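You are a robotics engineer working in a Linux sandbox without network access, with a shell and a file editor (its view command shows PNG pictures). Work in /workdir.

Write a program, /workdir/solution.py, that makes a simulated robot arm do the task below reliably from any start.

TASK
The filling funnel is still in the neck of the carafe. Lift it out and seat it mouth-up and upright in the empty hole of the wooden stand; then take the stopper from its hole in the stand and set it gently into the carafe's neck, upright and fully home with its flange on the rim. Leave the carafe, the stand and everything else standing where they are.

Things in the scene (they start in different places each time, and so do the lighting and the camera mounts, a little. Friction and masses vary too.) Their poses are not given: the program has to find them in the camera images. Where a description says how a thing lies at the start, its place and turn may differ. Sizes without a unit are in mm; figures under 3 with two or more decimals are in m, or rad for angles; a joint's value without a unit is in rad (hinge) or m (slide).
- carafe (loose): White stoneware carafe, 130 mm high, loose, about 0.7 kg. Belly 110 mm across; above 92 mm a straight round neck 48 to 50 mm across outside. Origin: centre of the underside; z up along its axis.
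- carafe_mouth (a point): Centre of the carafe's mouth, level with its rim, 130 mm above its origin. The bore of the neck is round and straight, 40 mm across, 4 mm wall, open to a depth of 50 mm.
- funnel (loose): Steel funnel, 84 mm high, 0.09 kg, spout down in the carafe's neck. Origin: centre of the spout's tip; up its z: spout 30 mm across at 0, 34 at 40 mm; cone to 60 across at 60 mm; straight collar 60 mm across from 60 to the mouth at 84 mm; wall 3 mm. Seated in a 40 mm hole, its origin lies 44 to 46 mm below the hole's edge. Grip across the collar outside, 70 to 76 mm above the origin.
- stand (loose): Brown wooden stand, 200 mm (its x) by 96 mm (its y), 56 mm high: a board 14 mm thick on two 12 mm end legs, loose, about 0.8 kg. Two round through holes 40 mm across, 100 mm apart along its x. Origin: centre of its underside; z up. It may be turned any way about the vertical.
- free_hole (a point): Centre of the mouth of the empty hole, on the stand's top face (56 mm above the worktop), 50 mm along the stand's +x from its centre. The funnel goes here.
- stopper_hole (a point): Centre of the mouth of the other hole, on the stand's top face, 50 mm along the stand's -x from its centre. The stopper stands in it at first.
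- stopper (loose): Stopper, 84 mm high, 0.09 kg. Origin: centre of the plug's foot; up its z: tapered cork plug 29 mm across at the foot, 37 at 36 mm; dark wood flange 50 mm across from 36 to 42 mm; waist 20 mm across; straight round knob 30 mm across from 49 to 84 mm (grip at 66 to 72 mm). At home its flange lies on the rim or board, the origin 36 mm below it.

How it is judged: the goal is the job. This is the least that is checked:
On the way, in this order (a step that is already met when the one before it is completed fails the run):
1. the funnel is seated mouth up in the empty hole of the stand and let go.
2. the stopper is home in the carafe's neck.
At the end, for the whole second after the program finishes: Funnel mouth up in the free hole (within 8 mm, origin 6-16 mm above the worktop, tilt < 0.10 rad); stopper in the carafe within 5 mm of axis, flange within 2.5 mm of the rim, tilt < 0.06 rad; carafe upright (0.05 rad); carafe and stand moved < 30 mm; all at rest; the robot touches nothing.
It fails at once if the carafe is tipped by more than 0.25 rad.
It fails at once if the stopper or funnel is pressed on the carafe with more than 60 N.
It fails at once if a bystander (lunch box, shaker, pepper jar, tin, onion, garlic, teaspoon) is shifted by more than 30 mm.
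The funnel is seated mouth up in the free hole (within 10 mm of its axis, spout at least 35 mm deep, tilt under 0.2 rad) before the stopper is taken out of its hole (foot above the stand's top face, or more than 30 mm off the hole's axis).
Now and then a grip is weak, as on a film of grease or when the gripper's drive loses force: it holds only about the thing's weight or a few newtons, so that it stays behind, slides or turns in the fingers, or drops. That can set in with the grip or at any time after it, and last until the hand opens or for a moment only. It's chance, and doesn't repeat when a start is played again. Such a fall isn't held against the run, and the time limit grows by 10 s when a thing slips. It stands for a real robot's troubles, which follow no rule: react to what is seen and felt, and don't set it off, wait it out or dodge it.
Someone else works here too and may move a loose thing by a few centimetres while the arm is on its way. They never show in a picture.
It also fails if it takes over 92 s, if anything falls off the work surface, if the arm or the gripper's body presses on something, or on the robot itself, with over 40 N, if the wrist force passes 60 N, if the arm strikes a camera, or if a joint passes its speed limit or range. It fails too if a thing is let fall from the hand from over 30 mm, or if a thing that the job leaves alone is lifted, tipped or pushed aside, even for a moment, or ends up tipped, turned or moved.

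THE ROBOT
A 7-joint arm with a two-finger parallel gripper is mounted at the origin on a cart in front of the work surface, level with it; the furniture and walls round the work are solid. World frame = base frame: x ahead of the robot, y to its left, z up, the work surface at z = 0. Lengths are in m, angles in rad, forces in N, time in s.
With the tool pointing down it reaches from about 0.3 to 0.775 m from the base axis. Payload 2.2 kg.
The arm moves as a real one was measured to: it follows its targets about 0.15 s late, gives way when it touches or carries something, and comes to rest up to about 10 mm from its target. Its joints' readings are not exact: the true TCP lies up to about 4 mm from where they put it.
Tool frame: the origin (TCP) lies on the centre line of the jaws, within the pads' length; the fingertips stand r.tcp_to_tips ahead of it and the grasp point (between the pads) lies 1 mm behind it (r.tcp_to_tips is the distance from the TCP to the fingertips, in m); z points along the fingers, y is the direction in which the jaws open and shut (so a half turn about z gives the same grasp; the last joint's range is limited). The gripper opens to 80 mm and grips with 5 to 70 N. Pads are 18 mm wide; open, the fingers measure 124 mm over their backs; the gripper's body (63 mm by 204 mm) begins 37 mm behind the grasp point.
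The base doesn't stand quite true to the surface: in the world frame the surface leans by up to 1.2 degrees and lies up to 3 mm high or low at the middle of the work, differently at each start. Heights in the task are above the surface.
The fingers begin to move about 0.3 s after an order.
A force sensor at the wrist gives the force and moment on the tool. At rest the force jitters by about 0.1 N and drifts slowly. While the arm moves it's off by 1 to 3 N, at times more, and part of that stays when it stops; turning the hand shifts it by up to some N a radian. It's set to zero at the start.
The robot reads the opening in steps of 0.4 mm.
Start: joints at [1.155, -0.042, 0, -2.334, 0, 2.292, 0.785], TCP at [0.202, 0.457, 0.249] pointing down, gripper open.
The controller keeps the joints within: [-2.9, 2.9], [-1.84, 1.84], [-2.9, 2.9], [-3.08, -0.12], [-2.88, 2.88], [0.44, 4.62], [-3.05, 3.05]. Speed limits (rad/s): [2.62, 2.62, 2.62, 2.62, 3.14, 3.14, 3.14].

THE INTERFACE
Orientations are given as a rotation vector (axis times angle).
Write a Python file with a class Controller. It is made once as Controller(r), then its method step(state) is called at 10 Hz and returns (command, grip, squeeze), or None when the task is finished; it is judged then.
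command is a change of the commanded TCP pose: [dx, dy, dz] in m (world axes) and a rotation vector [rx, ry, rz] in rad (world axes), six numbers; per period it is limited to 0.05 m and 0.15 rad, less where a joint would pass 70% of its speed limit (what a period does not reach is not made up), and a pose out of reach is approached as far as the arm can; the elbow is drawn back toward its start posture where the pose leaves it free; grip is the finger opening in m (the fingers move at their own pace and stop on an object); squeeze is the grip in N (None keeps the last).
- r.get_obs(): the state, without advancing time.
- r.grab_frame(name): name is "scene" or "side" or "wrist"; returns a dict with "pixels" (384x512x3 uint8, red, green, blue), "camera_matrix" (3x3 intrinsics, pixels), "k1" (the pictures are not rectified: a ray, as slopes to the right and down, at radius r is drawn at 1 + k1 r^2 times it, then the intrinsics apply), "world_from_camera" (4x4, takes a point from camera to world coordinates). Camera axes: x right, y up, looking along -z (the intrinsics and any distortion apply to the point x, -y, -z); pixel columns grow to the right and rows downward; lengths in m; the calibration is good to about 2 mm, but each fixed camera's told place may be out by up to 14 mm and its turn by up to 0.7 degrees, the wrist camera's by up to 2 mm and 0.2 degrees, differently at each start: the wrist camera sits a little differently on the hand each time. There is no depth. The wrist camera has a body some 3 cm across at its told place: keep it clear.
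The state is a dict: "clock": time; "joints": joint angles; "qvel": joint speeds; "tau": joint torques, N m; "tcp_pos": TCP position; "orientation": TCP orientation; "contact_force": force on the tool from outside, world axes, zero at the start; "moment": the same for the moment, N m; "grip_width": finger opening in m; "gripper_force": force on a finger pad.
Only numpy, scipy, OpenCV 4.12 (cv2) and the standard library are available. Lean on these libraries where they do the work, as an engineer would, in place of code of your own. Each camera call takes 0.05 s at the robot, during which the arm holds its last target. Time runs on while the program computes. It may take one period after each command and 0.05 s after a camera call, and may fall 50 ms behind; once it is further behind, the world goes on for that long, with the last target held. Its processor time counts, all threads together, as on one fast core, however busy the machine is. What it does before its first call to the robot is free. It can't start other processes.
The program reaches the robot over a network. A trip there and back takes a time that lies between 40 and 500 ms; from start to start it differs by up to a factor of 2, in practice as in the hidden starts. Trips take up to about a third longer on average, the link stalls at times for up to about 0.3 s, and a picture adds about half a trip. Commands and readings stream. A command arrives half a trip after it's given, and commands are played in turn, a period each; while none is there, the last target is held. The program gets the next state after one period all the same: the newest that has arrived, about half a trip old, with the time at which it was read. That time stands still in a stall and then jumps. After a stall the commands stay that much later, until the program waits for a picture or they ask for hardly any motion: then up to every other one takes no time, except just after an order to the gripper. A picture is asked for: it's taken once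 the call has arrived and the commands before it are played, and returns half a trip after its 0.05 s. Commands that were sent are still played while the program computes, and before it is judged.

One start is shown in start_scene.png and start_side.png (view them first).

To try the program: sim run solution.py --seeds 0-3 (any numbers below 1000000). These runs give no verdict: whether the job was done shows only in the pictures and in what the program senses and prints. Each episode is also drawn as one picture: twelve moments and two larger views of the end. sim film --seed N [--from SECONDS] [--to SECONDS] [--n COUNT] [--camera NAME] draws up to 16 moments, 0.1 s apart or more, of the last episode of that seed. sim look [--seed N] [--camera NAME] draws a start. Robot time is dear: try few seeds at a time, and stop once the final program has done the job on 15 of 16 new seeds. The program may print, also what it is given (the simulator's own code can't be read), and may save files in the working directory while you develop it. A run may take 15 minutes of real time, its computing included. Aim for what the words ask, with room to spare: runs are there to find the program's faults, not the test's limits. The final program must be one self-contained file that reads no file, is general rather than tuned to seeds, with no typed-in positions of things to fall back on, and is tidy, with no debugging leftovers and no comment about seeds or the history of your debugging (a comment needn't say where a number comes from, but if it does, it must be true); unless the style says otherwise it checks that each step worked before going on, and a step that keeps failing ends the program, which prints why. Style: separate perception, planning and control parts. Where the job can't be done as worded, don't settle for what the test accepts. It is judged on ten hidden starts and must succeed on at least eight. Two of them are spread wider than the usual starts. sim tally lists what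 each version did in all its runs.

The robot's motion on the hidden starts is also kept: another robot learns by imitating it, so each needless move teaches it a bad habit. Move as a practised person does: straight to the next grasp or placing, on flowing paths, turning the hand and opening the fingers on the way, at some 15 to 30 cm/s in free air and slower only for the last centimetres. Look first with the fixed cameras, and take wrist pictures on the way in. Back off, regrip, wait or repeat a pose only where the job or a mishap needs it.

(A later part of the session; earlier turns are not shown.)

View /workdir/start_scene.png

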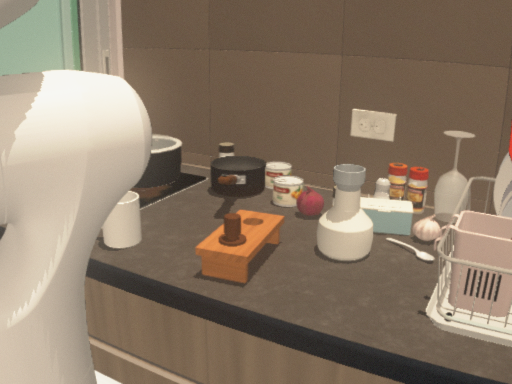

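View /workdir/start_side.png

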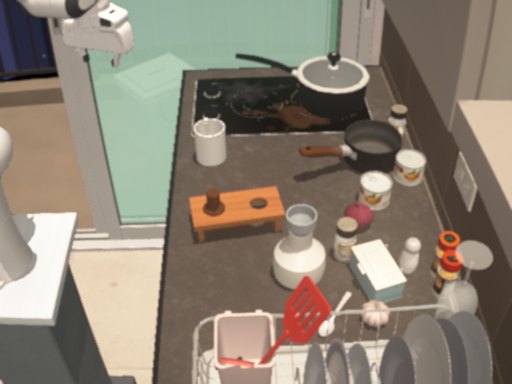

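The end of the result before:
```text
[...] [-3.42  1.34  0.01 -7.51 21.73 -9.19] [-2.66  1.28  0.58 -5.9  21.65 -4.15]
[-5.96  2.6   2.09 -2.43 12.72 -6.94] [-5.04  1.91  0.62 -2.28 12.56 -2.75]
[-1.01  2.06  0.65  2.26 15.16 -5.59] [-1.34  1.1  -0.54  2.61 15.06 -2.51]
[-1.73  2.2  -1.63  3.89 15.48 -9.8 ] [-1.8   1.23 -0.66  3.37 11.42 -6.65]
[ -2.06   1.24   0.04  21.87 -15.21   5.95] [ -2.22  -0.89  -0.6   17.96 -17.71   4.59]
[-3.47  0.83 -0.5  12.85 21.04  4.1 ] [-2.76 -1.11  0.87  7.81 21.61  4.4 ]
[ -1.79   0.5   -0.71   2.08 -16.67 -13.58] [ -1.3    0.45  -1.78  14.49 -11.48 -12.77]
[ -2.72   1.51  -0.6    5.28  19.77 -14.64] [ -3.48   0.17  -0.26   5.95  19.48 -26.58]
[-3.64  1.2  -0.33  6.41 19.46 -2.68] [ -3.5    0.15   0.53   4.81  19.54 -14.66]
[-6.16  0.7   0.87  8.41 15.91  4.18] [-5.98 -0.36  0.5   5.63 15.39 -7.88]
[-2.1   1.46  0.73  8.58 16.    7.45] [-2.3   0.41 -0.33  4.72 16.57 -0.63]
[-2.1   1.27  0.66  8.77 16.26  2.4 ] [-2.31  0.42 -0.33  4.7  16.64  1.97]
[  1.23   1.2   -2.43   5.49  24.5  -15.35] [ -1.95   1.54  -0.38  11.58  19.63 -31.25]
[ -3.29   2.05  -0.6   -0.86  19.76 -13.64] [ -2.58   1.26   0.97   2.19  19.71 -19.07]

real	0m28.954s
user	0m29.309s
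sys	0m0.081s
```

```bash
cd /workdir; cat > dev/z.py <<'E'
from lib import *
ims=[]
for s in range(16):
    d=pickle.load(open(f'data/start_{s}.pkl','rb'));ims.append(d['wrist']['pixels'][265:350,105:410,::-1])
a=np.vstack([np.hstack(ims[i*2:i*2+2]) for i in range(8)])
b=cv2.resize(ims[1][:,:152],None,fx=8,fy=8,interpolation=cv2.INTER_CUBIC)
a=cv2.resize(a,(1216,1360))
cv2.imwrite('pics/z1.png',np.vstack([a,b]))
E
python3 dev/z.py
```

View /workdir/pics/z1.png

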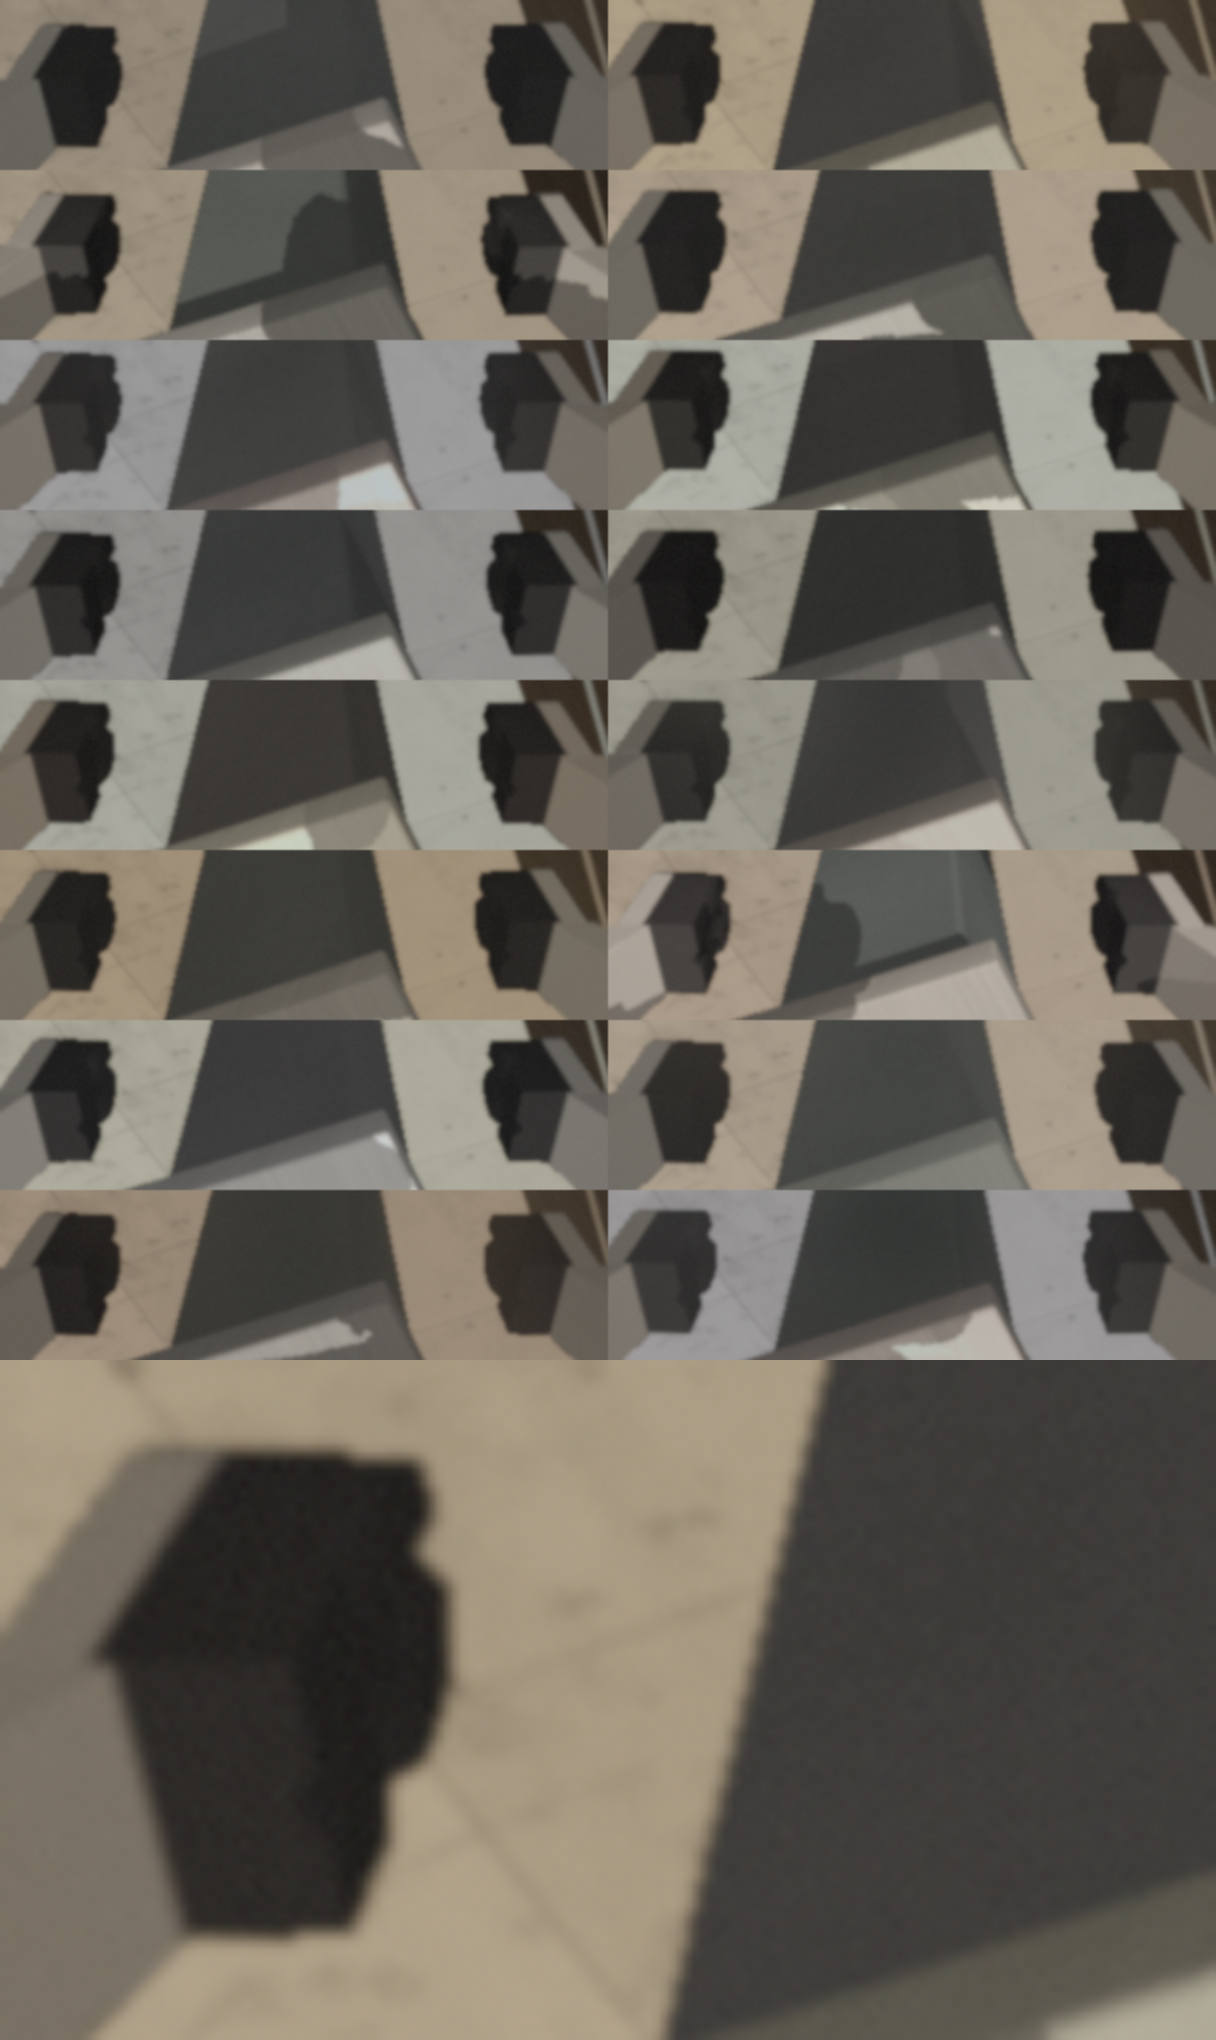

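```bash
cd /workdir; python3 - <<'E'
s=open('src/a_geom.py').read()
s=s.replace("CARAFE = Lathe([(0, 0), (48, 0), (55, 20), (55, 55), (25, 92), (24, 130), (20, 130), (20, 80), (0, 80)])","CARAFE = Lathe([(0, 0), (48, 0), (54.4, 18), (55, 36), (53.2, 58), (25, 92), (24, 130),\n                (20, 130), (20, 80), (0, 80)])")
open('src/a_geom.py','w').write(s)
E
cat > src/c_find.py <<'E'

RESTING = np.array([5 * MM, 5 * MM, 4 * MM, 0.008, 0.008, 0.05])  # pose doubt of a thing on the worktop
SURE, SEEN = 0.72, 0.55  # support at which a fit needs no rival, and at which it is believed at all


def best_of(fits):
    return max(fits, key=lambda fit: fit.support)


def locate(picture, model, guess, span, turns=(0.0,), screens=(), sigma=RESTING, depth=9 * MM):
    """Pose of a model within span of the guess, turned about the vertical by about one of turns."""
    distance = np.linalg.norm(guess[:3, 3] + model[-1][1][:3, 3] - picture.eye)
    step = 3 * distance / picture.focal
    shifts = level_shifts(span, step)
    found = best_of(match(picture, model, nudge(guess, np.r_[0, 0, 0, turn * UP]), shifts, screens)
                    for turn in turns)
    shape, offset = model[-1]
    sight = unit(carry(found.pose @ offset, shape.centre) - picture.eye)
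    shifts = level_shifts(step, step / 2) + np.linspace(-depth, depth, 9)[:, None, None] * sight
    found = match(picture, model, found.pose, shifts.reshape(-1, 3), screens)
    return refine(picture, model, found.pose, sigma, screens, spans=(4, 3, 2))


def relocate(picture, model, guess, screens=(), turnable=False):
    """Pose of a thing expected at the guess; looks further afield in case it has been moved."""
    fit = locate(picture, model, guess, 16 * MM, screens=screens)
    if fit.support < SURE:
        turns = np.linspace(-0.42, 0.42, 13) if turnable else (0.0,)
        fit = best_of([fit, locate(picture, model, guess, 75 * MM, turns, screens)])
    return fit


def locate_part(picture, shape, guess, screens):
    """Pose of a funnel or stopper that should be standing at the guess."""
    pivot = pose(shape.centre)
    fit = refine(picture, [(shape, inverse(pivot))], guess @ pivot,
                 np.array([3 * MM, 3 * MM, 2 * MM, 0.03, 0.03, 0]), screens)
    return Fit(fit.pose @ inverse(pivot), fit.support)


def locate_held(picture, shape, hand, opening, held):
    """Pose in the tool frame of the part between the fingers, last known to be at held."""
    fingers = placed(hand_model(opening), hand)
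    axes = hand[:3, :3]
    sigma = np.array([3 * MM, 1 * MM, 4 * MM, 0.015, 0.08, 0])
    model = [(shape, held)]

    def search(turns, span):
        shifts = level_shifts(span, 1.2 * MM)[:, [0, 2, 1]] @ axes.T
        found = best_of(match(picture, model, hand @ pose(turn=(0, turn, 0)), shifts, fingers) for turn in turns)
        return refine(picture, model, found.pose, sigma, fingers, axes)

    fit = search([0.0], 4 * MM)
    if fit.support < SURE:
        fit = best_of([fit, search(np.linspace(-0.15, 0.15, 5), 22 * MM)])
    if fit.support < SEEN:
        fit = best_of([fit, search(np.linspace(-1.4, 1.4, 29), 22 * MM)])
    return Fit(inverse(hand) @ fit.pose @ held, fit.support)


def sideways_mount_error(picture, hand, opening):
    """How far right of its told place the wrist camera sits, from the symmetry of the dark pads."""
    pads = np.round(picture.project(carry(hand, [(0, side * (opening / 2 + 4 * MM), 0) for side in (-1, 1)])))
    (left, right), row = np.sort(pads[:, 0]).astype(int), int(pads[0, 1])
    band = np.minimum(picture.rgb[row - 20:row + 30].mean(2), 100)
    mirrored = cv2.flip(band[:, right - 22:right + 23], 1)
    scores = cv2.matchTemplate(band[:, left - 34:left + 35], mirrored, cv2.TM_CCOEFF_NORMED)[0]
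    peak = int(np.clip(scores.argmax(), 1, len(scores) - 2))
    curve = np.polyfit([-1, 0, 1], scores[peak - 1:peak + 2], 2)
    middle = (left + peak - 12 - curve[1] / (2 * curve[0]) + right) / 2
    depth = (hand[:3, 3] - picture.eye) @ picture.axes[:, 2]
    error = (picture.matrix[0, 2] - middle) * depth / picture.focal
    return error if scores[peak] > 0.7 and abs(error) < 3 * MM else 0.0


def reach_grid(step):
    """Worktop positions ahead of the robot, as far as the arm reaches."""
    return np.stack(np.meshgrid(np.arange(0.3, 0.8, step), np.arange(-0.5, 0.55, step), 0.0), -1)[:, :, 0]


def peaks(scores, count, spacing):
    """Indices of the highest local maxima."""
    tops = np.argwhere(scores == cv2.dilate(scores, np.ones((spacing, spacing), np.uint8)))
    return [tuple(top) for top in tops[np.argsort(-scores[tuple(tops.T)])[:count]]]


def colour_planes(picture):
    return cv2.split(cv2.cvtColor(picture.rgb / 255, cv2.COLOR_RGB2HSV))


def fuse(pictures, fits, height):
    """One pose on the worktop from the fits in the fixed cameras, and how well they bear it out.

    Each fit fixes the line of sight to the point at the given height; the lines are intersected.
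    """
    weights = np.array([ramp(fit.support, 0.25, 0.7) + 1e-3 for fit in fits])
    points = [carry(fit.pose, height * UP) for fit in fits]
    across = [np.eye(3) - np.outer(*2 * [unit(point - picture.eye)]) for picture, point in zip(pictures, points)]
    level = 3 * np.outer(UP, UP)
    meet = np.linalg.solve(level + sum(w * A for w, A in zip(weights, across)),
                           level @ UP * height + sum(w * A @ p for w, A, p in zip(weights, across, points)))
    miss = max(w * np.linalg.norm(A @ (meet - p)) for w, A, p in zip(weights, across, points))
    heading = np.angle(sum(w * complex(*fit.pose[:2, 0]) for w, fit in zip(weights, fits)))
    support = np.mean([fit.support for fit in fits]) - 0.2 * ramp(miss, 15 * MM, 30 * MM)
    return Fit(pose((*meet[:2], 0), heading * UP), support)


def survey_carafe(pictures):
    """Find the carafe in the fixed cameras: pale bottle-shaped patches, told apart by their edges."""
    grid = reach_grid(10 * MM)
    inside = [(45, 15), (45, 35), (45, 55), (30, 70), (15, 30), (15, 90), (15, 115), (15, 150)]
    outside = [(66, 10), (66, 30), (66, 50), (52, 90), (38, 115), (38, 125), (42, 140), (42, 160)]
    probes = np.array([(side * r, z) for r, z in inside + outside for side in (-1, 1)]) * MM
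    signs = np.repeat([1, -1], len(probes) // 2).astype(np.float32)
    scores = 0
    for picture in pictures:
        _, saturation, value = colour_planes(picture)
        pale = ramp(saturation, 0.36, 0.26) * ramp(value, 0.45, 0.6)
        sideways = unit(np.cross(grid - picture.eye, UP)).reshape(-1, 1, 3)
        points = grid.reshape(-1, 1, 3) + probes[:, :1] * sideways + probes[:, 1:] * UP
        score = (sample(pale, picture.project(points)) @ signs).reshape(grid.shape[:2])
        scores = scores + cv2.dilate(score, np.ones((3, 3), np.uint8)) + 0.3 * score
    best = Fit(pose(), 0.0)
    for peak in peaks(scores, 6, 7):
        fits = [locate(picture, CARAFE_WITH_FUNNEL, pose(grid[peak]), 55 * MM) for picture in pictures]
        best = best_of([best, fuse(pictures, fits, 0.1)])
        if best.support > SURE:
            break
    return best


def survey_stand(pictures):
    """Find the stand in the fixed cameras: a wood-coloured oblong, with the stopper at one end."""
    cell = 5 * MM
    grid = reach_grid(cell)
    plan = 0
    for picture in pictures:
        hue, saturation, value = colour_planes(picture)
        wood = ramp(saturation, 0.42, 0.55) * ramp(np.abs(hue - 27), 17, 11) * ramp(value, 0.35, 0.5)
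        steepness = unit(picture.eye - grid.mean((0, 1)))[2] ** 2
        plan = plan + float(steepness) * sample(wood, picture.project(grid + Board.TOP * UP))
    headings = np.linspace(0, np.pi, 18, endpoint=False)
    ticks = np.arange(-26, 27) * cell
    scores = []
    for heading in headings:
        local = (ticks + 1j * ticks[:, None]) * np.exp(-1j * heading)
        beyond = np.maximum(np.abs(local.real) - Board.HALF[0], np.abs(local.imag) - Board.HALF[1])
        inside, border = beyond < 0, (beyond > 0) & (beyond < 20 * MM)
        scores.append(cv2.filter2D(plan, -1, (inside / inside.sum() - border / border.sum()).astype(np.float32)))
    best = Fit(pose(), 0.0)
    for peak in peaks(np.max(scores, 0), 2, 21):
        heading = headings[np.argmax([score[peak] for score in scores])]
        for end in (0, np.pi):
            guess = pose(grid[peak], (heading + end) * UP)
            fits = [locate(picture, STAND_WITH_STOPPER, guess, 55 * MM, np.linspace(-0.3, 0.3, 5))
                    for picture in pictures]
            best = best_of([best, fuse(pictures, fits, Board.TOP)])
        if best.support > SEEN:
            break
    return best

E
cat > dev/survey.py <<'E'
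from lib import *
ims=[]
_fuse=fuse
def fuse(p,f,h):
    r=_fuse(p,f,h);LOG.append('(%.2f %.2f>%.2f)'%(f[0].support,f[1].support,r.support));return r
seeds=[int(a) for a in sys.argv[1:]] or range(16)
for s in seeds:
    d=pickle.load(open(f'data/start_{s}.pkl','rb'));vs=[Picture(d[n]) for n in('scene','side')];LOG=[]
    t=time.time();c=survey_carafe(vs);t1=time.time();LOG.append('|');st=survey_stand(vs);t2=time.time()
    o=d['obs'];e=sideways_mount_error(Picture(d['wrist']),pose(o['tcp_pos'],o['orientation']),.08)
    print(s,c.pose[:2,3]*1e3,st.pose[:2,3]*1e3,'%.2f %.2f  mount %.2f'%(t1-t,t2-t1,e*1e3),*LOG)
    ims.append(np.hstack([draw(v,placed(CARAFE_WITH_FUNNEL,c.pose)+placed(STAND_WITH_STOPPER,st.pose),z=2)[200:680,120:920] for v in vs]))
cv2.imwrite('pics/z1.png',cv2.resize(np.vstack([np.hstack(ims[i*2:i*2+2]) for i in range(len(ims)//2)]),None,fx=.5,fy=.5,interpolation=cv2.INTER_AREA))
E
python3 dev/survey.py
```

View /workdir/pics/z1.png

```text
0 [506.1 216.3] [653.5   7.9] 0.10 0.14  mount -0.25 |
1 [563.  -17.1] [628.5 216.9] 0.08 0.14  mount 1.73 |
2 [498.6 167.3] [533.9 -89.1] 0.08 0.15  mount 0.25 |
3 [ 502.9 -118.7] [579.4 131.7] 0.08 0.14  mount 0.34 |
4 [564.  154.9] [488.1 -92.5] 0.08 0.15  mount 0.37 |
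5 [ 571.5 -144.2] [622.4  79.4] 0.07 0.15  mount 0.01 |
6 [683.6 142.7] [ 534.6 -125.8] 0.08 0.15  mount -0.18 |
7 [ 612.2 -175. ] [541.7 302.5] 0.28 0.15  mount 0.97 |
8 [588.4 114.4] [547.5 -63.8] 0.08 0.15  mount 1.19 |
9 [ 638.3 -151.3] [596.6 242.3] 0.11 0.14  mount -0.33 |
10 [603.3 -24.5] [536.6 150.5] 0.08 0.14  mount 1.62 |
11 [578.5 182.9] [611.4 -74.9] 0.07 0.15  mount -0.02 |
12 [581.4 -47.6] [547.1 176. ] 0.08 0.14  mount 0.55 |
13 [486.1 -50.8] [581.3 228.3] 0.08 0.14  mount -0.50 |
14 [520.9 -67.5] [469.6 231.9] 0.09 0.15  mount -0.06 |
15 [ 582.7 -156.6] [629.6 184.7] 0.29 0.14  mount 2.17 |
```

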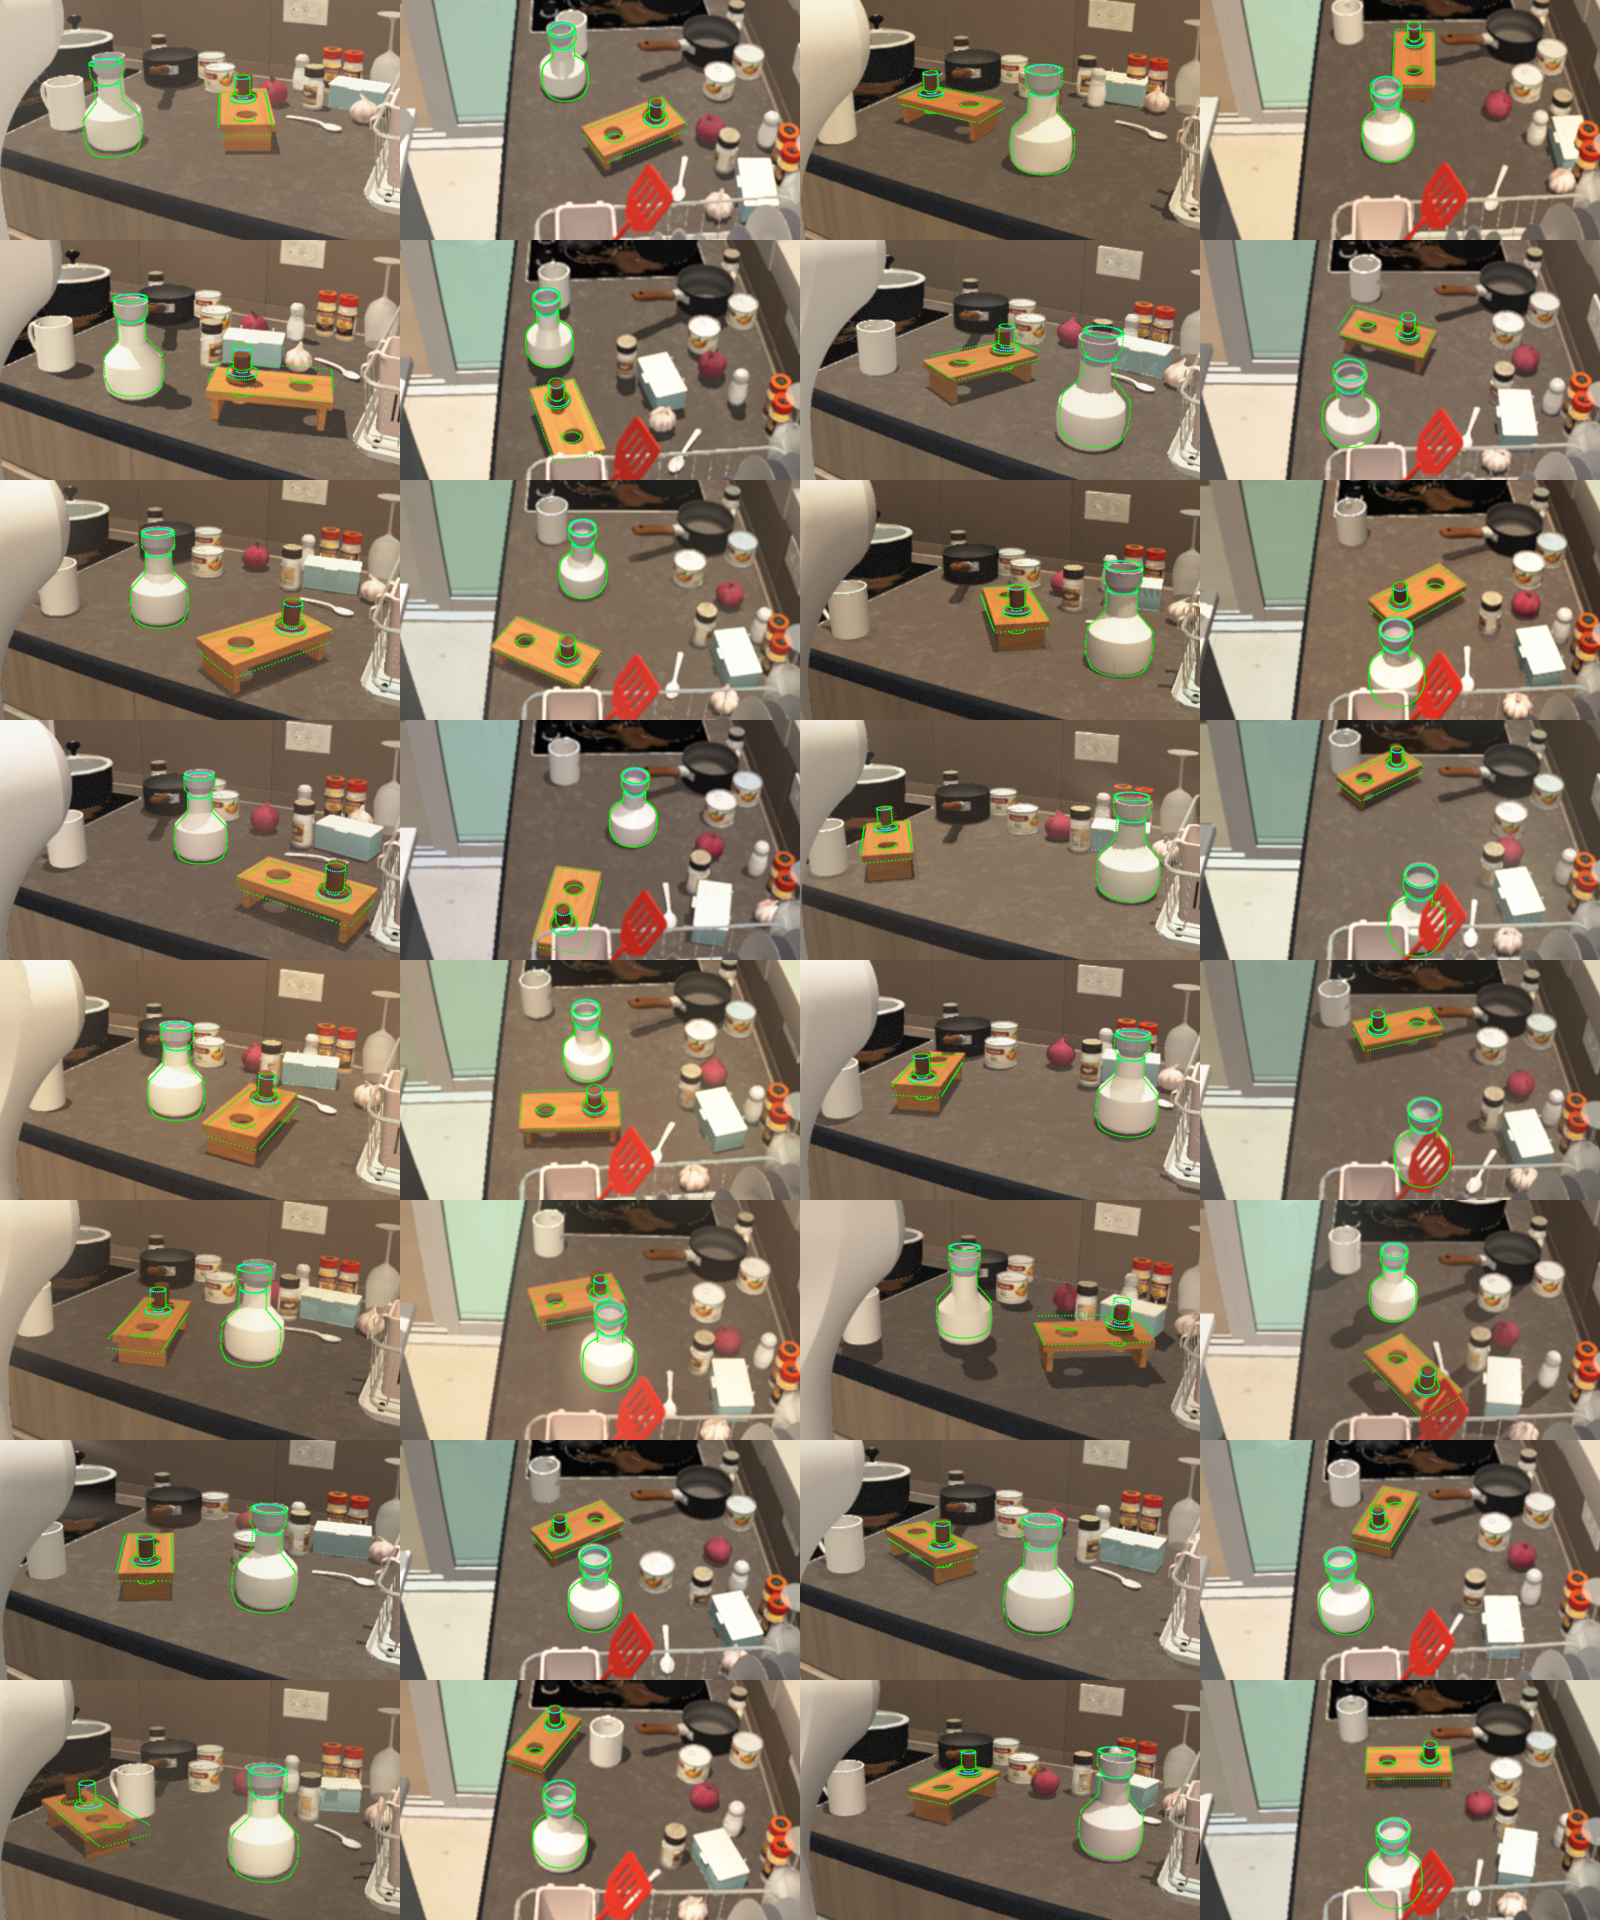

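```bash
cd /workdir; cat > src/e_plan.py <<'E'

# ------------------------------------------------------------------ planning

FREE_SPEED, NEAR_SPEED, HOLE_SPEED = 0.28, 0.13, 0.06  # m/s: in free air, closing in, inside a hole
LOOK_SPEED = 0.08       # m/s on reaching the place where a wrist picture is taken
ACCELERATION = 0.6      # m/s^2
TURN_SPEED = 1.0        # rad/s
USUAL_YAW = np.pi / 2   # camera on the left, jaws fore and aft: the hand is narrow along the worktop
GRASP_POINT = pose((0, 0, -1 * MM))


def hand_pose(position, yaw, lean=0.0):
    """Tool pose pointing down with the camera toward yaw; lean tips the fingers away from the camera."""
    return pose(position, Rotation.from_euler("ZYX", [yaw, lean, np.pi]).as_rotvec())


def hand_angles(hand):
    """Yaw, lean and roll of a tool pose, with the yaw counted within the last joint's travel."""
    yaw, lean, roll = Rotation.from_matrix(hand[:3, :3] * [1, -1, -1]).as_euler("ZYX")
    middle = np.arctan2(hand[1, 3], hand[0, 3]) + np.pi / 4
    return np.array([middle + (yaw - middle + np.pi) % (2 * np.pi) - np.pi, lean, roll])


def rounded(corners, cuts):
    """Dense points along a polyline whose inner corners are cut by (before, after) lengths."""
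    share = np.linspace(0, 1, 20)[:, None]
    points = [corners[0][None]]
    for last, corner, following, (before, after) in zip(corners, corners[1:], corners[2:], cuts):
        entry, leaving = corner + before * unit(last - corner), corner + after * unit(following - corner)
        points.append((1 - share) ** 2 * entry + 2 * share * (1 - share) * corner + share ** 2 * leaving)
    points = np.vstack(points + [corners[-1]])
    length = np.r_[0, np.cumsum(np.linalg.norm(np.diff(points, axis=0), axis=1))]
    marks = np.linspace(0, length[-1], max(5, int(length[-1] / MM)))
    return np.stack([np.interp(marks, length, axis) for axis in points.T], 1)


def schedule(start, goal, points, limits, turning, speeds):
    """Poses a period apart along the points, within the speed limits.

    The hand turns from start to goal over the points flagged as turning; speeds are those at the ends.
    """
    step = max(np.linalg.norm(np.diff(points, axis=0), axis=1).mean(), 1e-6)
    share = np.cumsum(turning) / max(turning.sum(), 1)
    share = share * share * (3 - 2 * share)
    first, last = hand_angles(start), hand_angles(goal)
    twist = np.gradient(share, step) * np.linalg.norm(last - first)
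    bend = np.linalg.norm(np.gradient(np.gradient(points, step, axis=0), step, axis=0), axis=1)
    square = np.minimum.reduce([limits ** 2, (TURN_SPEED / (twist + 1e-6)) ** 2, 2 * ACCELERATION / (bend + 1e-6)])
    square[[0, -1]] = np.minimum(square[[0, -1]], np.square(speeds))
    gain = 2 * ACCELERATION * step * np.arange(len(points))
    square = np.minimum.accumulate(square - gain) + gain
    speed = np.sqrt(np.maximum(np.minimum.accumulate((square + gain)[::-1])[::-1] - gain, 0))
    times = np.r_[0, np.cumsum(2 * step / (speed[1:] + speed[:-1]))]
    ticks = np.linspace(0, times[-1], int(np.ceil(times[-1] / PERIOD - 0.2)) + 1)[1:]
    track = np.c_[points, first + share[:, None] * (last - first)]
    rows = np.stack([np.interp(ticks, times, column) for column in track.T], 1)
    return [pose(row[:3], Rotation.from_euler("ZYX", row[3:] + [0, 0, np.pi]).as_rotvec()) for row in rows] or [goal]


def plan_transit(start, goal, clear, cruise, end_speed=LOOK_SPEED):
    """Straight up to height clear, then in one arc across at height cruise and down to the goal."""
    a, b = start[:3, 3], goal[:3, 3]
    clear = max(clear, a[2])
    top = max(cruise, clear + 5 * MM, b[2])
    across = np.linalg.norm((b - a)[:2])
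    corners = [a, np.r_[a[:2], top], np.r_[b[:2], top], b]
    points = rounded(corners, [(top - clear, min(across / 2, 0.09)), (min(across / 2, 0.09), top - b[2])])
    leaving = (np.linalg.norm(points[:, :2] - a[:2], axis=1) < MM) & (points[:, 2] < clear)
    return schedule(start, goal, points, np.where(leaving, NEAR_SPEED, FREE_SPEED), ~leaving, (0, end_speed))


def plan_descent(start, goal, entry, entry_speed):
    """Swing onto the vertical through the goal above height entry, then straight down."""
    a, b = start[:3, 3], goal[:3, 3]
    across = np.linalg.norm((b - a)[:2])
    lined_up = min(max(entry + 12 * MM, a[2] - 2.5 * across - 10 * MM), a[2] - MM)
    corner = np.r_[b[:2], (a[2] + lined_up) / 2]
    points = rounded([a, corner, b], [(np.linalg.norm(corner - a), corner[2] - lined_up)])
    limits = np.where(points[:, 2] > entry, NEAR_SPEED, entry_speed)
    limits = np.minimum(limits, 0.015 + 3.5 * (points[:, 2] - b[2]))
    return schedule(start, goal, points, limits, points[:, 2] >= min(entry, lined_up), (LOOK_SPEED, 0))


def hand_probes(hand, opening):
    """Points on the fingers, the gripper's body and the camera of a hand at the given pose."""
    body = [(x, y, z) for x in (-0.032, 0.032) for y in np.linspace(-0.102, 0.102, 9) for z in (-0.038, -0.09)]
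    fingers = [(0, side * (opening / 2 + back), z) for side in (-1, 1) for back, z in ((0.008, 0.004), (0.02, -0.025))]
    camera = [(0.08, 0, -0.069), (0.095, 0, -0.084), (0.055, 0, -0.07)]
    return carry(hand, body + fingers + camera)


def carafe_clearance(points, carafe):
    local = carry(inverse(carafe), points)
    radius = np.interp(local[:, 2], [0.058, 0.092], [0.055, 0.025])
    return np.maximum(np.hypot(local[:, 0], local[:, 1]) - radius, local[:, 2] - CARAFE.height).min()


def yaw_clear_of(carafe, position):
    """The yaw nearest the usual one at which a hand at the position keeps well off the carafe."""
    yaws = USUAL_YAW + np.array(sorted(np.linspace(-1.2, 1.2, 17), key=abs))
    room = [min(carafe_clearance(hand_probes(hand_pose(position, yaw), 0.08), carafe), 35 * MM) for yaw in yaws]
    return yaws[np.argmax(room)]


def upright_grasp(part, part_pose, yaw):
    """Tool pose that takes a standing part from above."""
    return hand_pose(carry(part_pose, part.grip_height * UP), yaw) @ inverse(GRASP_POINT)


def seating_pose(held, seat, yaw):
    """Tool pose, with the camera toward yaw, that puts the held part upright at its seat."""
    lean = np.arctan2(-held[0, 2], -held[2, 2])
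    hand = hand_pose((0, 0, 0), yaw, lean)
    hand = nudge(hand, np.r_[0, 0, 0, np.cross((hand @ held)[:3, 2], seat[:3, 2])])
    return pose(seat[:3, 3] - (hand @ held)[:3, 3]) @ hand

E
cat > src/f_ctrl.py <<'E'

# ------------------------------------------------------------------- control

class Arm:
    """Turns a reference pose into commands, making up for joint friction and steady offsets."""

    LAG = 0.37  # s from giving a command to reading its effect
    # Joint friction holds the hand back when it rises (and the other way when it sinks):
    # this far outward from the base, and by this angle about the sideways axis.
    DRAG_OUTWARD, DRAG_PITCH = 3.5 * MM, -0.018
    STEADY = np.array([3 * MM] * 3 + [0.015] * 3)
    TRIM_LIMIT = np.array([6 * MM] * 3 + [0.035] * 3)

    def __init__(self, state):
        self.state = state
        self.reference = self.sent = self.hand
        self.opening, self.squeeze = 0.08, 30.0
        self.trim, self.rising = np.zeros(6), 0.0
        self.trimming = True
        self.aims = deque([(state["clock"], self.reference)], maxlen=12)

    @property
    def hand(self):
        return pose(self.state["tcp_pos"], self.state["orientation"])

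    @property
    def width(self):
        return self.state["grip_width"]

    @property
    def force(self):
        return np.asarray(self.state["contact_force"])

    def read(self, state):
        fresh = state["clock"] > self.state["clock"]
        self.state = state
        if fresh and self.trimming:
            self._update_trim()

    def _update_trim(self):
        """Cancel the offset from the pose aimed at one lag ago, along the axes that were steady then."""
        hand, then = self.hand, self.state["clock"] - self.LAG
        times = [time for time, _ in self.aims]
        offsets = np.array([difference(hand, aim) for _, aim in self.aims])
        window = np.array([np.interp(then + np.array([-0.2, -0.1, 0, 0.1]), times, axis) for axis in offsets.T])
        trust = 1 / (1 + (np.ptp(window, axis=1) / self.STEADY) ** 4)
        wanted = np.clip(-window[:, 2], -self.TRIM_LIMIT, self.TRIM_LIMIT)
        self.trim += 0.35 * trust * (wanted - self.trim) - 0.05 * (1 - trust) * self.trim

    def move_to(self, reference):
        climb = reference[2, 3] - self.reference[2, 3]
        self.rising = np.clip(self.rising + np.clip(climb / (2 * MM), -1.4, 1.4), -1, 1)
        self.reference = reference

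    def command(self):
        aim = nudge(self.reference, self.trim)
        self.aims.append((max(self.state["clock"], self.aims[-1][0] + 0.7 * PERIOD), aim))
        outward = unit(aim[:3, 3] * [1, 1, 0])
        drag = np.r_[self.DRAG_OUTWARD * outward, self.DRAG_PITCH * np.cross(UP, outward)]
        step = difference(nudge(aim, -self.rising * drag), self.sent)
        step /= max(1, np.linalg.norm(step[:3]) / 0.045, np.linalg.norm(step[3:]) / 0.14)
        self.sent = nudge(self.sent, step)
        return step, self.opening, self.squeeze

    def follow(self, path, stop=lambda: False):
        """Play a path; returns False if stop() cut it short."""
        for reference in path:
            if stop():
                return False
            self.move_to(reference)
            yield
        return True

    def wait(self, done, patience):
        """Hold until done(), for at most patience seconds of readings; returns whether it came true."""
        deadline = self.state["clock"] + patience
        while not done():
            if self.state["clock"] > deadline:
                return False
            yield
        return True

    def halt(self):
        """Give up what is left of a move and stay where the hand is."""
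        self.reference = self.hand

    def miss(self):
        """Offset of the hand from the reference position."""
        return self.state["tcp_pos"] - self.reference[:3, 3]

    def close_on(self, width):
        """Shut the fingers; returns whether they came to rest on something that wide."""
        self.opening, self.trimming = 0.0, False
        yield from self.wait(lambda: self.state["gripper_force"] > 0.5 * self.squeeze
                             or self.width < width - 6 * MM, 1.6)
        return self.holds(width)

    def holds(self, width):
        return abs(self.width - width) < 5 * MM

    def let_go(self, opening):
        """Open the fingers and wait until they are off the part."""
        gripped = self.width
        self.opening = opening
        yield from self.wait(lambda: self.width > min(gripped + 1.5 * MM, opening - 2 * MM), 1.5)


class Cameras:
    """Takes pictures; a wrist picture comes with the pose the hand had at that moment."""

    def __init__(self, robot, arm):
        self.robot, self.arm = robot, arm
        picture = self.take("wrist")
        self.mount = inverse(arm.hand) @ picture.pose
        self.mount_error = sideways_mount_error(picture, arm.hand, arm.width)

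    def take(self, name, shift=0.0):
        frame = self.robot.grab_frame(name)
        self.arm.state = self.robot.get_obs()
        return Picture({**frame, "world_from_camera": frame["world_from_camera"] @ pose((shift, 0, 0))})

    def fixed(self):
        return [self.take("scene"), self.take("side")]

    def wrist(self):
        picture = self.take("wrist", self.mount_error)
        return picture, picture.pose @ inverse(self.mount @ pose((self.mount_error, 0, 0)))

E
cat > src/g_task.py <<'E'

# ---------------------------------------------------------------------- task

Part = namedtuple("Part", "name shape grip_height width opening release depth")
THE_FUNNEL = Part("funnel", FUNNEL, 72 * MM, 60 * MM, 80 * MM, 73 * MM, 45 * MM)
THE_STOPPER = Part("stopper", STOPPER, 68 * MM, 30 * MM, 54 * MM, 50 * MM, 36 * MM)

class GiveUp(Exception):
    pass


class Controller:
    def __init__(self, robot):
        self.arm = Arm(robot.get_obs())
        self.cameras = Cameras(robot, self.arm)
        self.script = self.run()

    def step(self, state):
        if state["clock"] >= self.arm.state["clock"]:
            self.arm.read(state)
        try:
            next(self.script)
        except StopIteration:
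            return None
        except GiveUp as reason:
            print("Stopped:", reason)
            return None
        return self.arm.command()

    def run(self):
        arm=self.arm
        pictures = self.cameras.fixed()
        carafe, stand = survey_carafe(pictures).pose, survey_stand(pictures).pose
        clear=0
        for part in (THE_FUNNEL,THE_STOPPER):
            F=part is THE_FUNNEL
            src=carafe@FUNNEL_IN_CARAFE if F else stand@STOPPER_IN_STAND
            yaw=USUAL_YAW if F else yaw_clear_of(carafe,carry(src,part.grip_height*UP))
            g=upright_grasp(part,src,yaw)
            path=plan_transit(arm.reference,raised(g,.06),clear,g[2,3]+(.09 if F else .065))
            for i,p in enumerate(path):
                if i==4: arm.opening=part.opening
                arm.move_to(p);arm.trimming=True;yield
            pic,hand=self.cameras.wrist();scr=placed(hand_model(arm.width),hand)
            if F:
                fit=relocate(pic,CARAFE_WITH_FUNNEL,carafe,scr);self.note('carafe',fit,carafe);carafe=fit.pose;src=carafe@FUNNEL_IN_CARAFE
            else:
                fit=relocate(pic,STAND_WITH_STOPPER,stand,scr+[(FUNNEL,stand@FUNNEL_IN_STAND)],True);self.note('stand2',fit,stand);stand=fit.pose;src=stand@STOPPER_IN_STAND
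                self.note('funnel seated',locate_part(pic,FUNNEL,stand@FUNNEL_IN_STAND,scr+placed(STAND_WITH_STOPPER,stand)),stand@FUNNEL_IN_STAND)
            fit=locate_part(pic,part.shape,src,scr+(placed(BARE_CARAFE,carafe) if F else placed(BARE_STAND,stand)));self.note(part.name,fit,src);src=fit.pose
            g=upright_grasp(part,src,yaw)
            yield from arm.follow(plan_descent(arm.reference,g,g[2,3]+.025,NEAR_SPEED))
            yield from arm.wait(lambda:np.linalg.norm(arm.miss()[:2])<1.5*MM,.6)
            ok=yield from arm.close_on(part.width)
            held=inverse(arm.hand)@src;held[1,3]=0
            self.note('grip',Fit(arm.hand,arm.width),g)
            dst=stand@FUNNEL_IN_STAND if F else carafe@STOPPER_IN_CARAFE
            yaw=yaw_clear_of(carafe,carry(dst,part.grip_height*UP)) if F else USUAL_YAW
            s=seating_pose(held,dst,yaw)
            clear=g[2,3]+part.depth+(.005 if F else .03)
            ok=yield from arm.follow(plan_transit(arm.reference,raised(s,part.depth+.04),clear,.235),lambda:not arm.holds(part.width))
            if not ok:
                yield from arm.wait(lambda:False,1.)
                self.cameras.wrist();self.cameras.fixed()
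                raise GiveUp('lost')
            arm.trimming=True
            pic,hand=self.cameras.wrist();scr=placed(hand_model(arm.width),hand)
            fit=locate_held(pic,part.shape,hand,arm.width,held);self.note('held',fit,held);held=fit.pose;scr.append((part.shape,hand@held))
            if F:
                fit=relocate(pic,STAND_WITH_STOPPER,stand,scr,True);self.note('stand',fit,stand);stand=fit.pose;dst=stand@FUNNEL_IN_STAND
            else:
                fit=relocate(pic,BARE_CARAFE,carafe,scr);self.note('carafe2',fit,carafe);carafe=fit.pose;dst=carafe@STOPPER_IN_CARAFE
            s=seating_pose(held,dst,yaw)
            yield from arm.follow(plan_descent(arm.reference,raised(s,-2*MM),s[2,3]+part.depth+3*MM,HOLE_SPEED))
            arm.trimming=False
            yield from arm.wait(lambda:False,.6)
            self.note('seat',Fit(arm.hand,0),s)
            yield from arm.let_go(part.release)
            clear=s[2,3]+.028
        yield from arm.follow(plan_transit(arm.reference,raised(arm.reference,.06),clear,0,0))
        pic,hand=self.cameras.wrist();scr=placed(hand_model(arm.width),hand)
        fit=relocate(pic,BARE_CARAFE+[(STOPPER,STOPPER_IN_CARAFE)],carafe,scr);self.note('carafe3',fit,carafe);carafe=fit.pose
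        self.note('stopper seated',locate_part(pic,STOPPER,carafe@STOPPER_IN_CARAFE,scr+placed(BARE_CARAFE,carafe)),carafe@STOPPER_IN_CARAFE)
    def note(self,n,fit,ref):
        print('%5.2f %-15s sup %.3f at %s moved %s tilt %s'%(self.arm.state['clock'],n,fit.support,(fit.pose[:3,3]*1e3).round(1),((fit.pose-ref)[:3,3]*1e3).round(1),((fit.pose-ref)[:2,2]*1e3).round()))
E
cat > dev/wrap.py <<'E'

import pickle as _pk, time as _t
np.set_printoptions(suppress=True,linewidth=200)
class _R:
    def __init__(s,r): s.r=r;s.pics=[];s.tcp_to_tips=r.tcp_to_tips
    def get_obs(s): return s.r.get_obs()
    def grab_frame(s,n):
        f=s.r.grab_frame(n);s.pics.append((n,f,s.r.get_obs()));return f
_C=Controller
class Controller(_C):
    def __init__(s,r):
        s._r=_R(r);s._log=[];s._id=_t.time_ns();print('LOG',s._id);super().__init__(s._r)
    def _save(s): _pk.dump(dict(log=s._log,pics=s._r.pics,mount=s.cameras.mount,err=s.cameras.mount_error),open('/workdir/data/run_%d.pkl'%s._id,'wb'))
    def step(s,st):
        t=_t.process_time()
        try: out=super().step(st)
        except Exception: s._save();raise
        s._log.append((st,s.arm.reference,s.arm.trim.copy(),s.arm.opening,_t.process_time()-t,s.arm.rising))
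        if out is None or len(s._log)%100==0 and len(s._log)>250: s._save()
        return out
E
cat > dev/go.sh <<'E'
#!/bin/bash
# usage: go.sh seeds [extra.py]
cd /workdir; cat src/*.py $2 dev/wrap.py > dev/build.py
sim run dev/build.py --seeds $1 | tee data/last.txt
python3 - <<'P'
import re,os
for s,i in re.findall(r'seed (\d+): .*?LOG (\d+)',open('/workdir/data/last.txt').read(),re.S):
    if os.path.exists(f'/workdir/data/run_{i}.pkl'): os.rename(f'/workdir/data/run_{i}.pkl',f'/workdir/data/seed_{s}.pkl')
P
E
chmod +x dev/go.sh; dev/go.sh 0-2
```

```text
seed 0: ran (20.0 s, 0.53 s of it while the program computed)
  peaks (forces smoothed over 0.04 s; joint_speed as a share of its limit): {'wrist_N': 6.04, 'joint_speed': 0.3}
  printed:
    LOG 1799222522302856597
     2.99 carafe          sup 0.936 at [508.7 217.3   5.1] moved [2.6 0.9 5.1] tilt [ 2. -8.]
     2.99 funnel          sup 0.896 at [508.8 216.5  89.9] moved [ 0.  -0.1 -0.2] tilt [0. 0.]
     4.60 grip            sup 0.059 at [510.2 217.5 162.3] moved [1.2 1.6 1.4] tilt [-3.  9.]
     6.83 held            sup 0.950 at [-0.9 -0.1 71.6] moved [ 0.7 -0.1 -0.8] tilt [-8.  2.]
     6.83 stand           sup 0.690 at [659.5  11.7   4.4] moved [6.  3.7 4.4] tilt [ 1. -4.]
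     9.05 seat            sup 0.000 at [615.2  -9.   87.2] moved [ 0.7 -0.4  0.2] tilt [ 1. 14.]
    10.87 stand2          sup 0.758 at [659.4  11.6   5.1] moved [-0.1 -0.1  0.7] tilt [-2. -5.]
    10.87 funnel seated   sup 0.937 at [614.1 -10.3  15. ] moved [-0.3 -0.1 -0.9] tilt [ 4. -9.]
    10.87 stopper         sup 0.639 at [703.3  34.4  23.3] moved [-1.   1.2 -2. ] tilt [ 15. -20.]
    12.78 grip            sup 0.029 at [705.9  31.9  92.2] moved [ 1.6 -0.5  1.9] tilt [-5. -5.]
    15.23 held            sup 0.596 at [ 0.1 -0.1 70. ] moved [-2.7 -0.1  1.1] tilt [ 5. -2.]
    15.23 carafe2         sup 0.890 at [509.1 217.4   6.2] moved [0.4 0.1 1.1] tilt [1. 1.]
    17.21 seat            sup 0.000 at [509.4 218.  169.1] moved [ 0.4 -0.2 -1.1] tilt [ 4. -1.]
    18.65 carafe3         sup 0.808 at [509.  216.6   2.3] moved [-0.1 -0.7 -3.8] tilt [1. 4.]
    18.65 stopper seated  sup 0.875 at [509.3 215.8  95.5] moved [ 0.  -0.6 -0.8] tilt [-2.  1.]
seed 1: ran (20.6 s, 0.26 s of it while the program computed)
  peaks (forces smoothed over 0.04 s; joint_speed as a share of its limit): {'wrist_N': 5.29, 'joint_speed': 0.28}
  printed:
    LOG 1799222522373569633
     3.79 carafe          sup 0.959 at [559.7 -15.8   1. ] moved [-3.3  1.2  1. ] tilt [14.  2.]
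     3.79 funnel          sup 0.937 at [560.9 -16.2  85.7] moved [ 0.  -0.5 -0.2] tilt [0. 5.]
     5.50 grip            sup 0.058 at [564.1 -14.2 155.9] moved [ 2.1  1.5 -0.8] tilt [ 2. 19.]
     7.55 held            sup 0.881 at [-2.9 -0.4 69.3] moved [ 0.4 -0.4 -0.8] tilt [ -7. -12.]
     7.55 stand           sup 0.791 at [626.8 221.2   2.2] moved [-1.6  4.3  2.2] tilt [ 5. -2.]
     9.56 seat            sup 0.000 at [625.3 172.2  81.9] moved [ 1.  -0.5 -0.6] tilt [ 1. -3.]
    11.42 stand2          sup 0.797 at [627.  220.7   1.5] moved [ 0.2 -0.5 -0.7] tilt [ 3. -2.]
    11.42 funnel seated   sup 0.940 at [624.3 171.1  12. ] moved [ 0.4  0.4 -0.3] tilt [ 2. -7.]
    11.42 stopper         sup 0.766 at [630.2 270.9  18.4] moved [-0.2  0.5 -3.3] tilt [3. 2.]
    13.21 grip            sup 0.029 at [632.8 271.5  87.3] moved [1.8 0.7 1.9] tilt [-2. -1.]
    15.78 held            sup 0.775 at [-2.3 -0.5 71.2] moved [-1.8 -0.5  2.3] tilt [-14.  -2.]
    15.78 carafe2         sup 0.897 at [561.1 -16.5   1.8] moved [ 1.4 -0.7  0.8] tilt [2. 6.]
    17.77 seat            sup 0.000 at [563.8 -12.1 165.8] moved [ 0.  -0.3 -1. ] tilt [ 3. -2.]
    19.23 carafe3         sup 0.828 at [561.2 -16.8   1.6] moved [ 0.1 -0.3 -0.2] tilt [-1.  4.]
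    19.23 stopper seated  sup 0.767 at [562.2 -17.5  92.8] moved [-0.4 -1.7 -2.8] tilt [ 5. 25.]
seed 2: ran (20.76 s, 0.54 s of it while the program computed)
  peaks (forces smoothed over 0.04 s; joint_speed as a share of its limit): {'wrist_N': 5.78, 'joint_speed': 0.3}
  printed:
    LOG 1799222522256569110
     3.02 carafe          sup 0.928 at [493.4 146.6  -0.5] moved [ -5.3 -20.7  -0.5] tilt [ -6. -10.]
     3.02 funnel          sup 0.920 at [493.2 145.   83.9] moved [ 0.3 -0.8 -0.6] tilt [-4.  5.]
     4.79 grip            sup 0.059 at [493.3 145.3 156.5] moved [0.9 0.7 1.6] tilt [-1.  7.]
     7.11 held            sup 0.909 at [-0.4  0.1 70.9] moved [ 0.4  0.1 -1.6] tilt [11.  7.]
     7.11 stand           sup 0.824 at [ 528.1 -104.4   -1.3] moved [ -5.9 -15.1  -1.3] tilt [  4. -10.]
     9.21 seat            sup 0.000 at [ 542.8 -153.4   80.1] moved [-0.   0.3  0.1] tilt [ 8. 12.]
    11.19 stand2          sup 0.664 at [ 527.2 -104.8   -3.8] moved [-0.9 -0.3 -2.5] tilt [ 1. -3.]
    11.19 funnel seated   sup 1.000 at [ 542.3 -153.     6.7] moved [ 0.9 -0.1  0.2] tilt [ 2. -7.]
    11.19 stopper         sup 0.830 at [513.8 -57.   14.4] moved [ 0.6  0.  -2.6] tilt [-9.  2.]
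    13.53 grip            sup 0.029 at [513.9 -58.1  83.2] moved [ 0.4 -0.3  1.9] tilt [ 6. -4.]
    15.78 held            sup 0.826 at [ 0.3 -0.2 67.3] moved [-1.1 -0.2 -1.6] tilt [-14.   0.]
    15.78 carafe2         sup 0.949 at [494.  147.8   0.1] moved [0.6 1.1 0.6] tilt [-1.  2.]
    17.78 seat            sup 0.000 at [493.5 147.4 160.4] moved [ 0.6 -0.7 -1. ] tilt [ 2. -3.]
    19.41 carafe3         sup 0.799 at [493.7 146.6   0.6] moved [-0.3 -1.1  0.5] tilt [4. 4.]
    19.41 stopper seated  sup 0.679 at [493.2 146.1  93.2] moved [-0.2 -0.2 -1.4] tilt [ 7. -4.]
seed 0 drawn, picture: /workdir/pics/film_24_0.png
seed 1 drawn, picture: /workdir/pics/film_24_1.png
seed 2 drawn, picture: /workdir/pics/film_24_2.png
3 run
```

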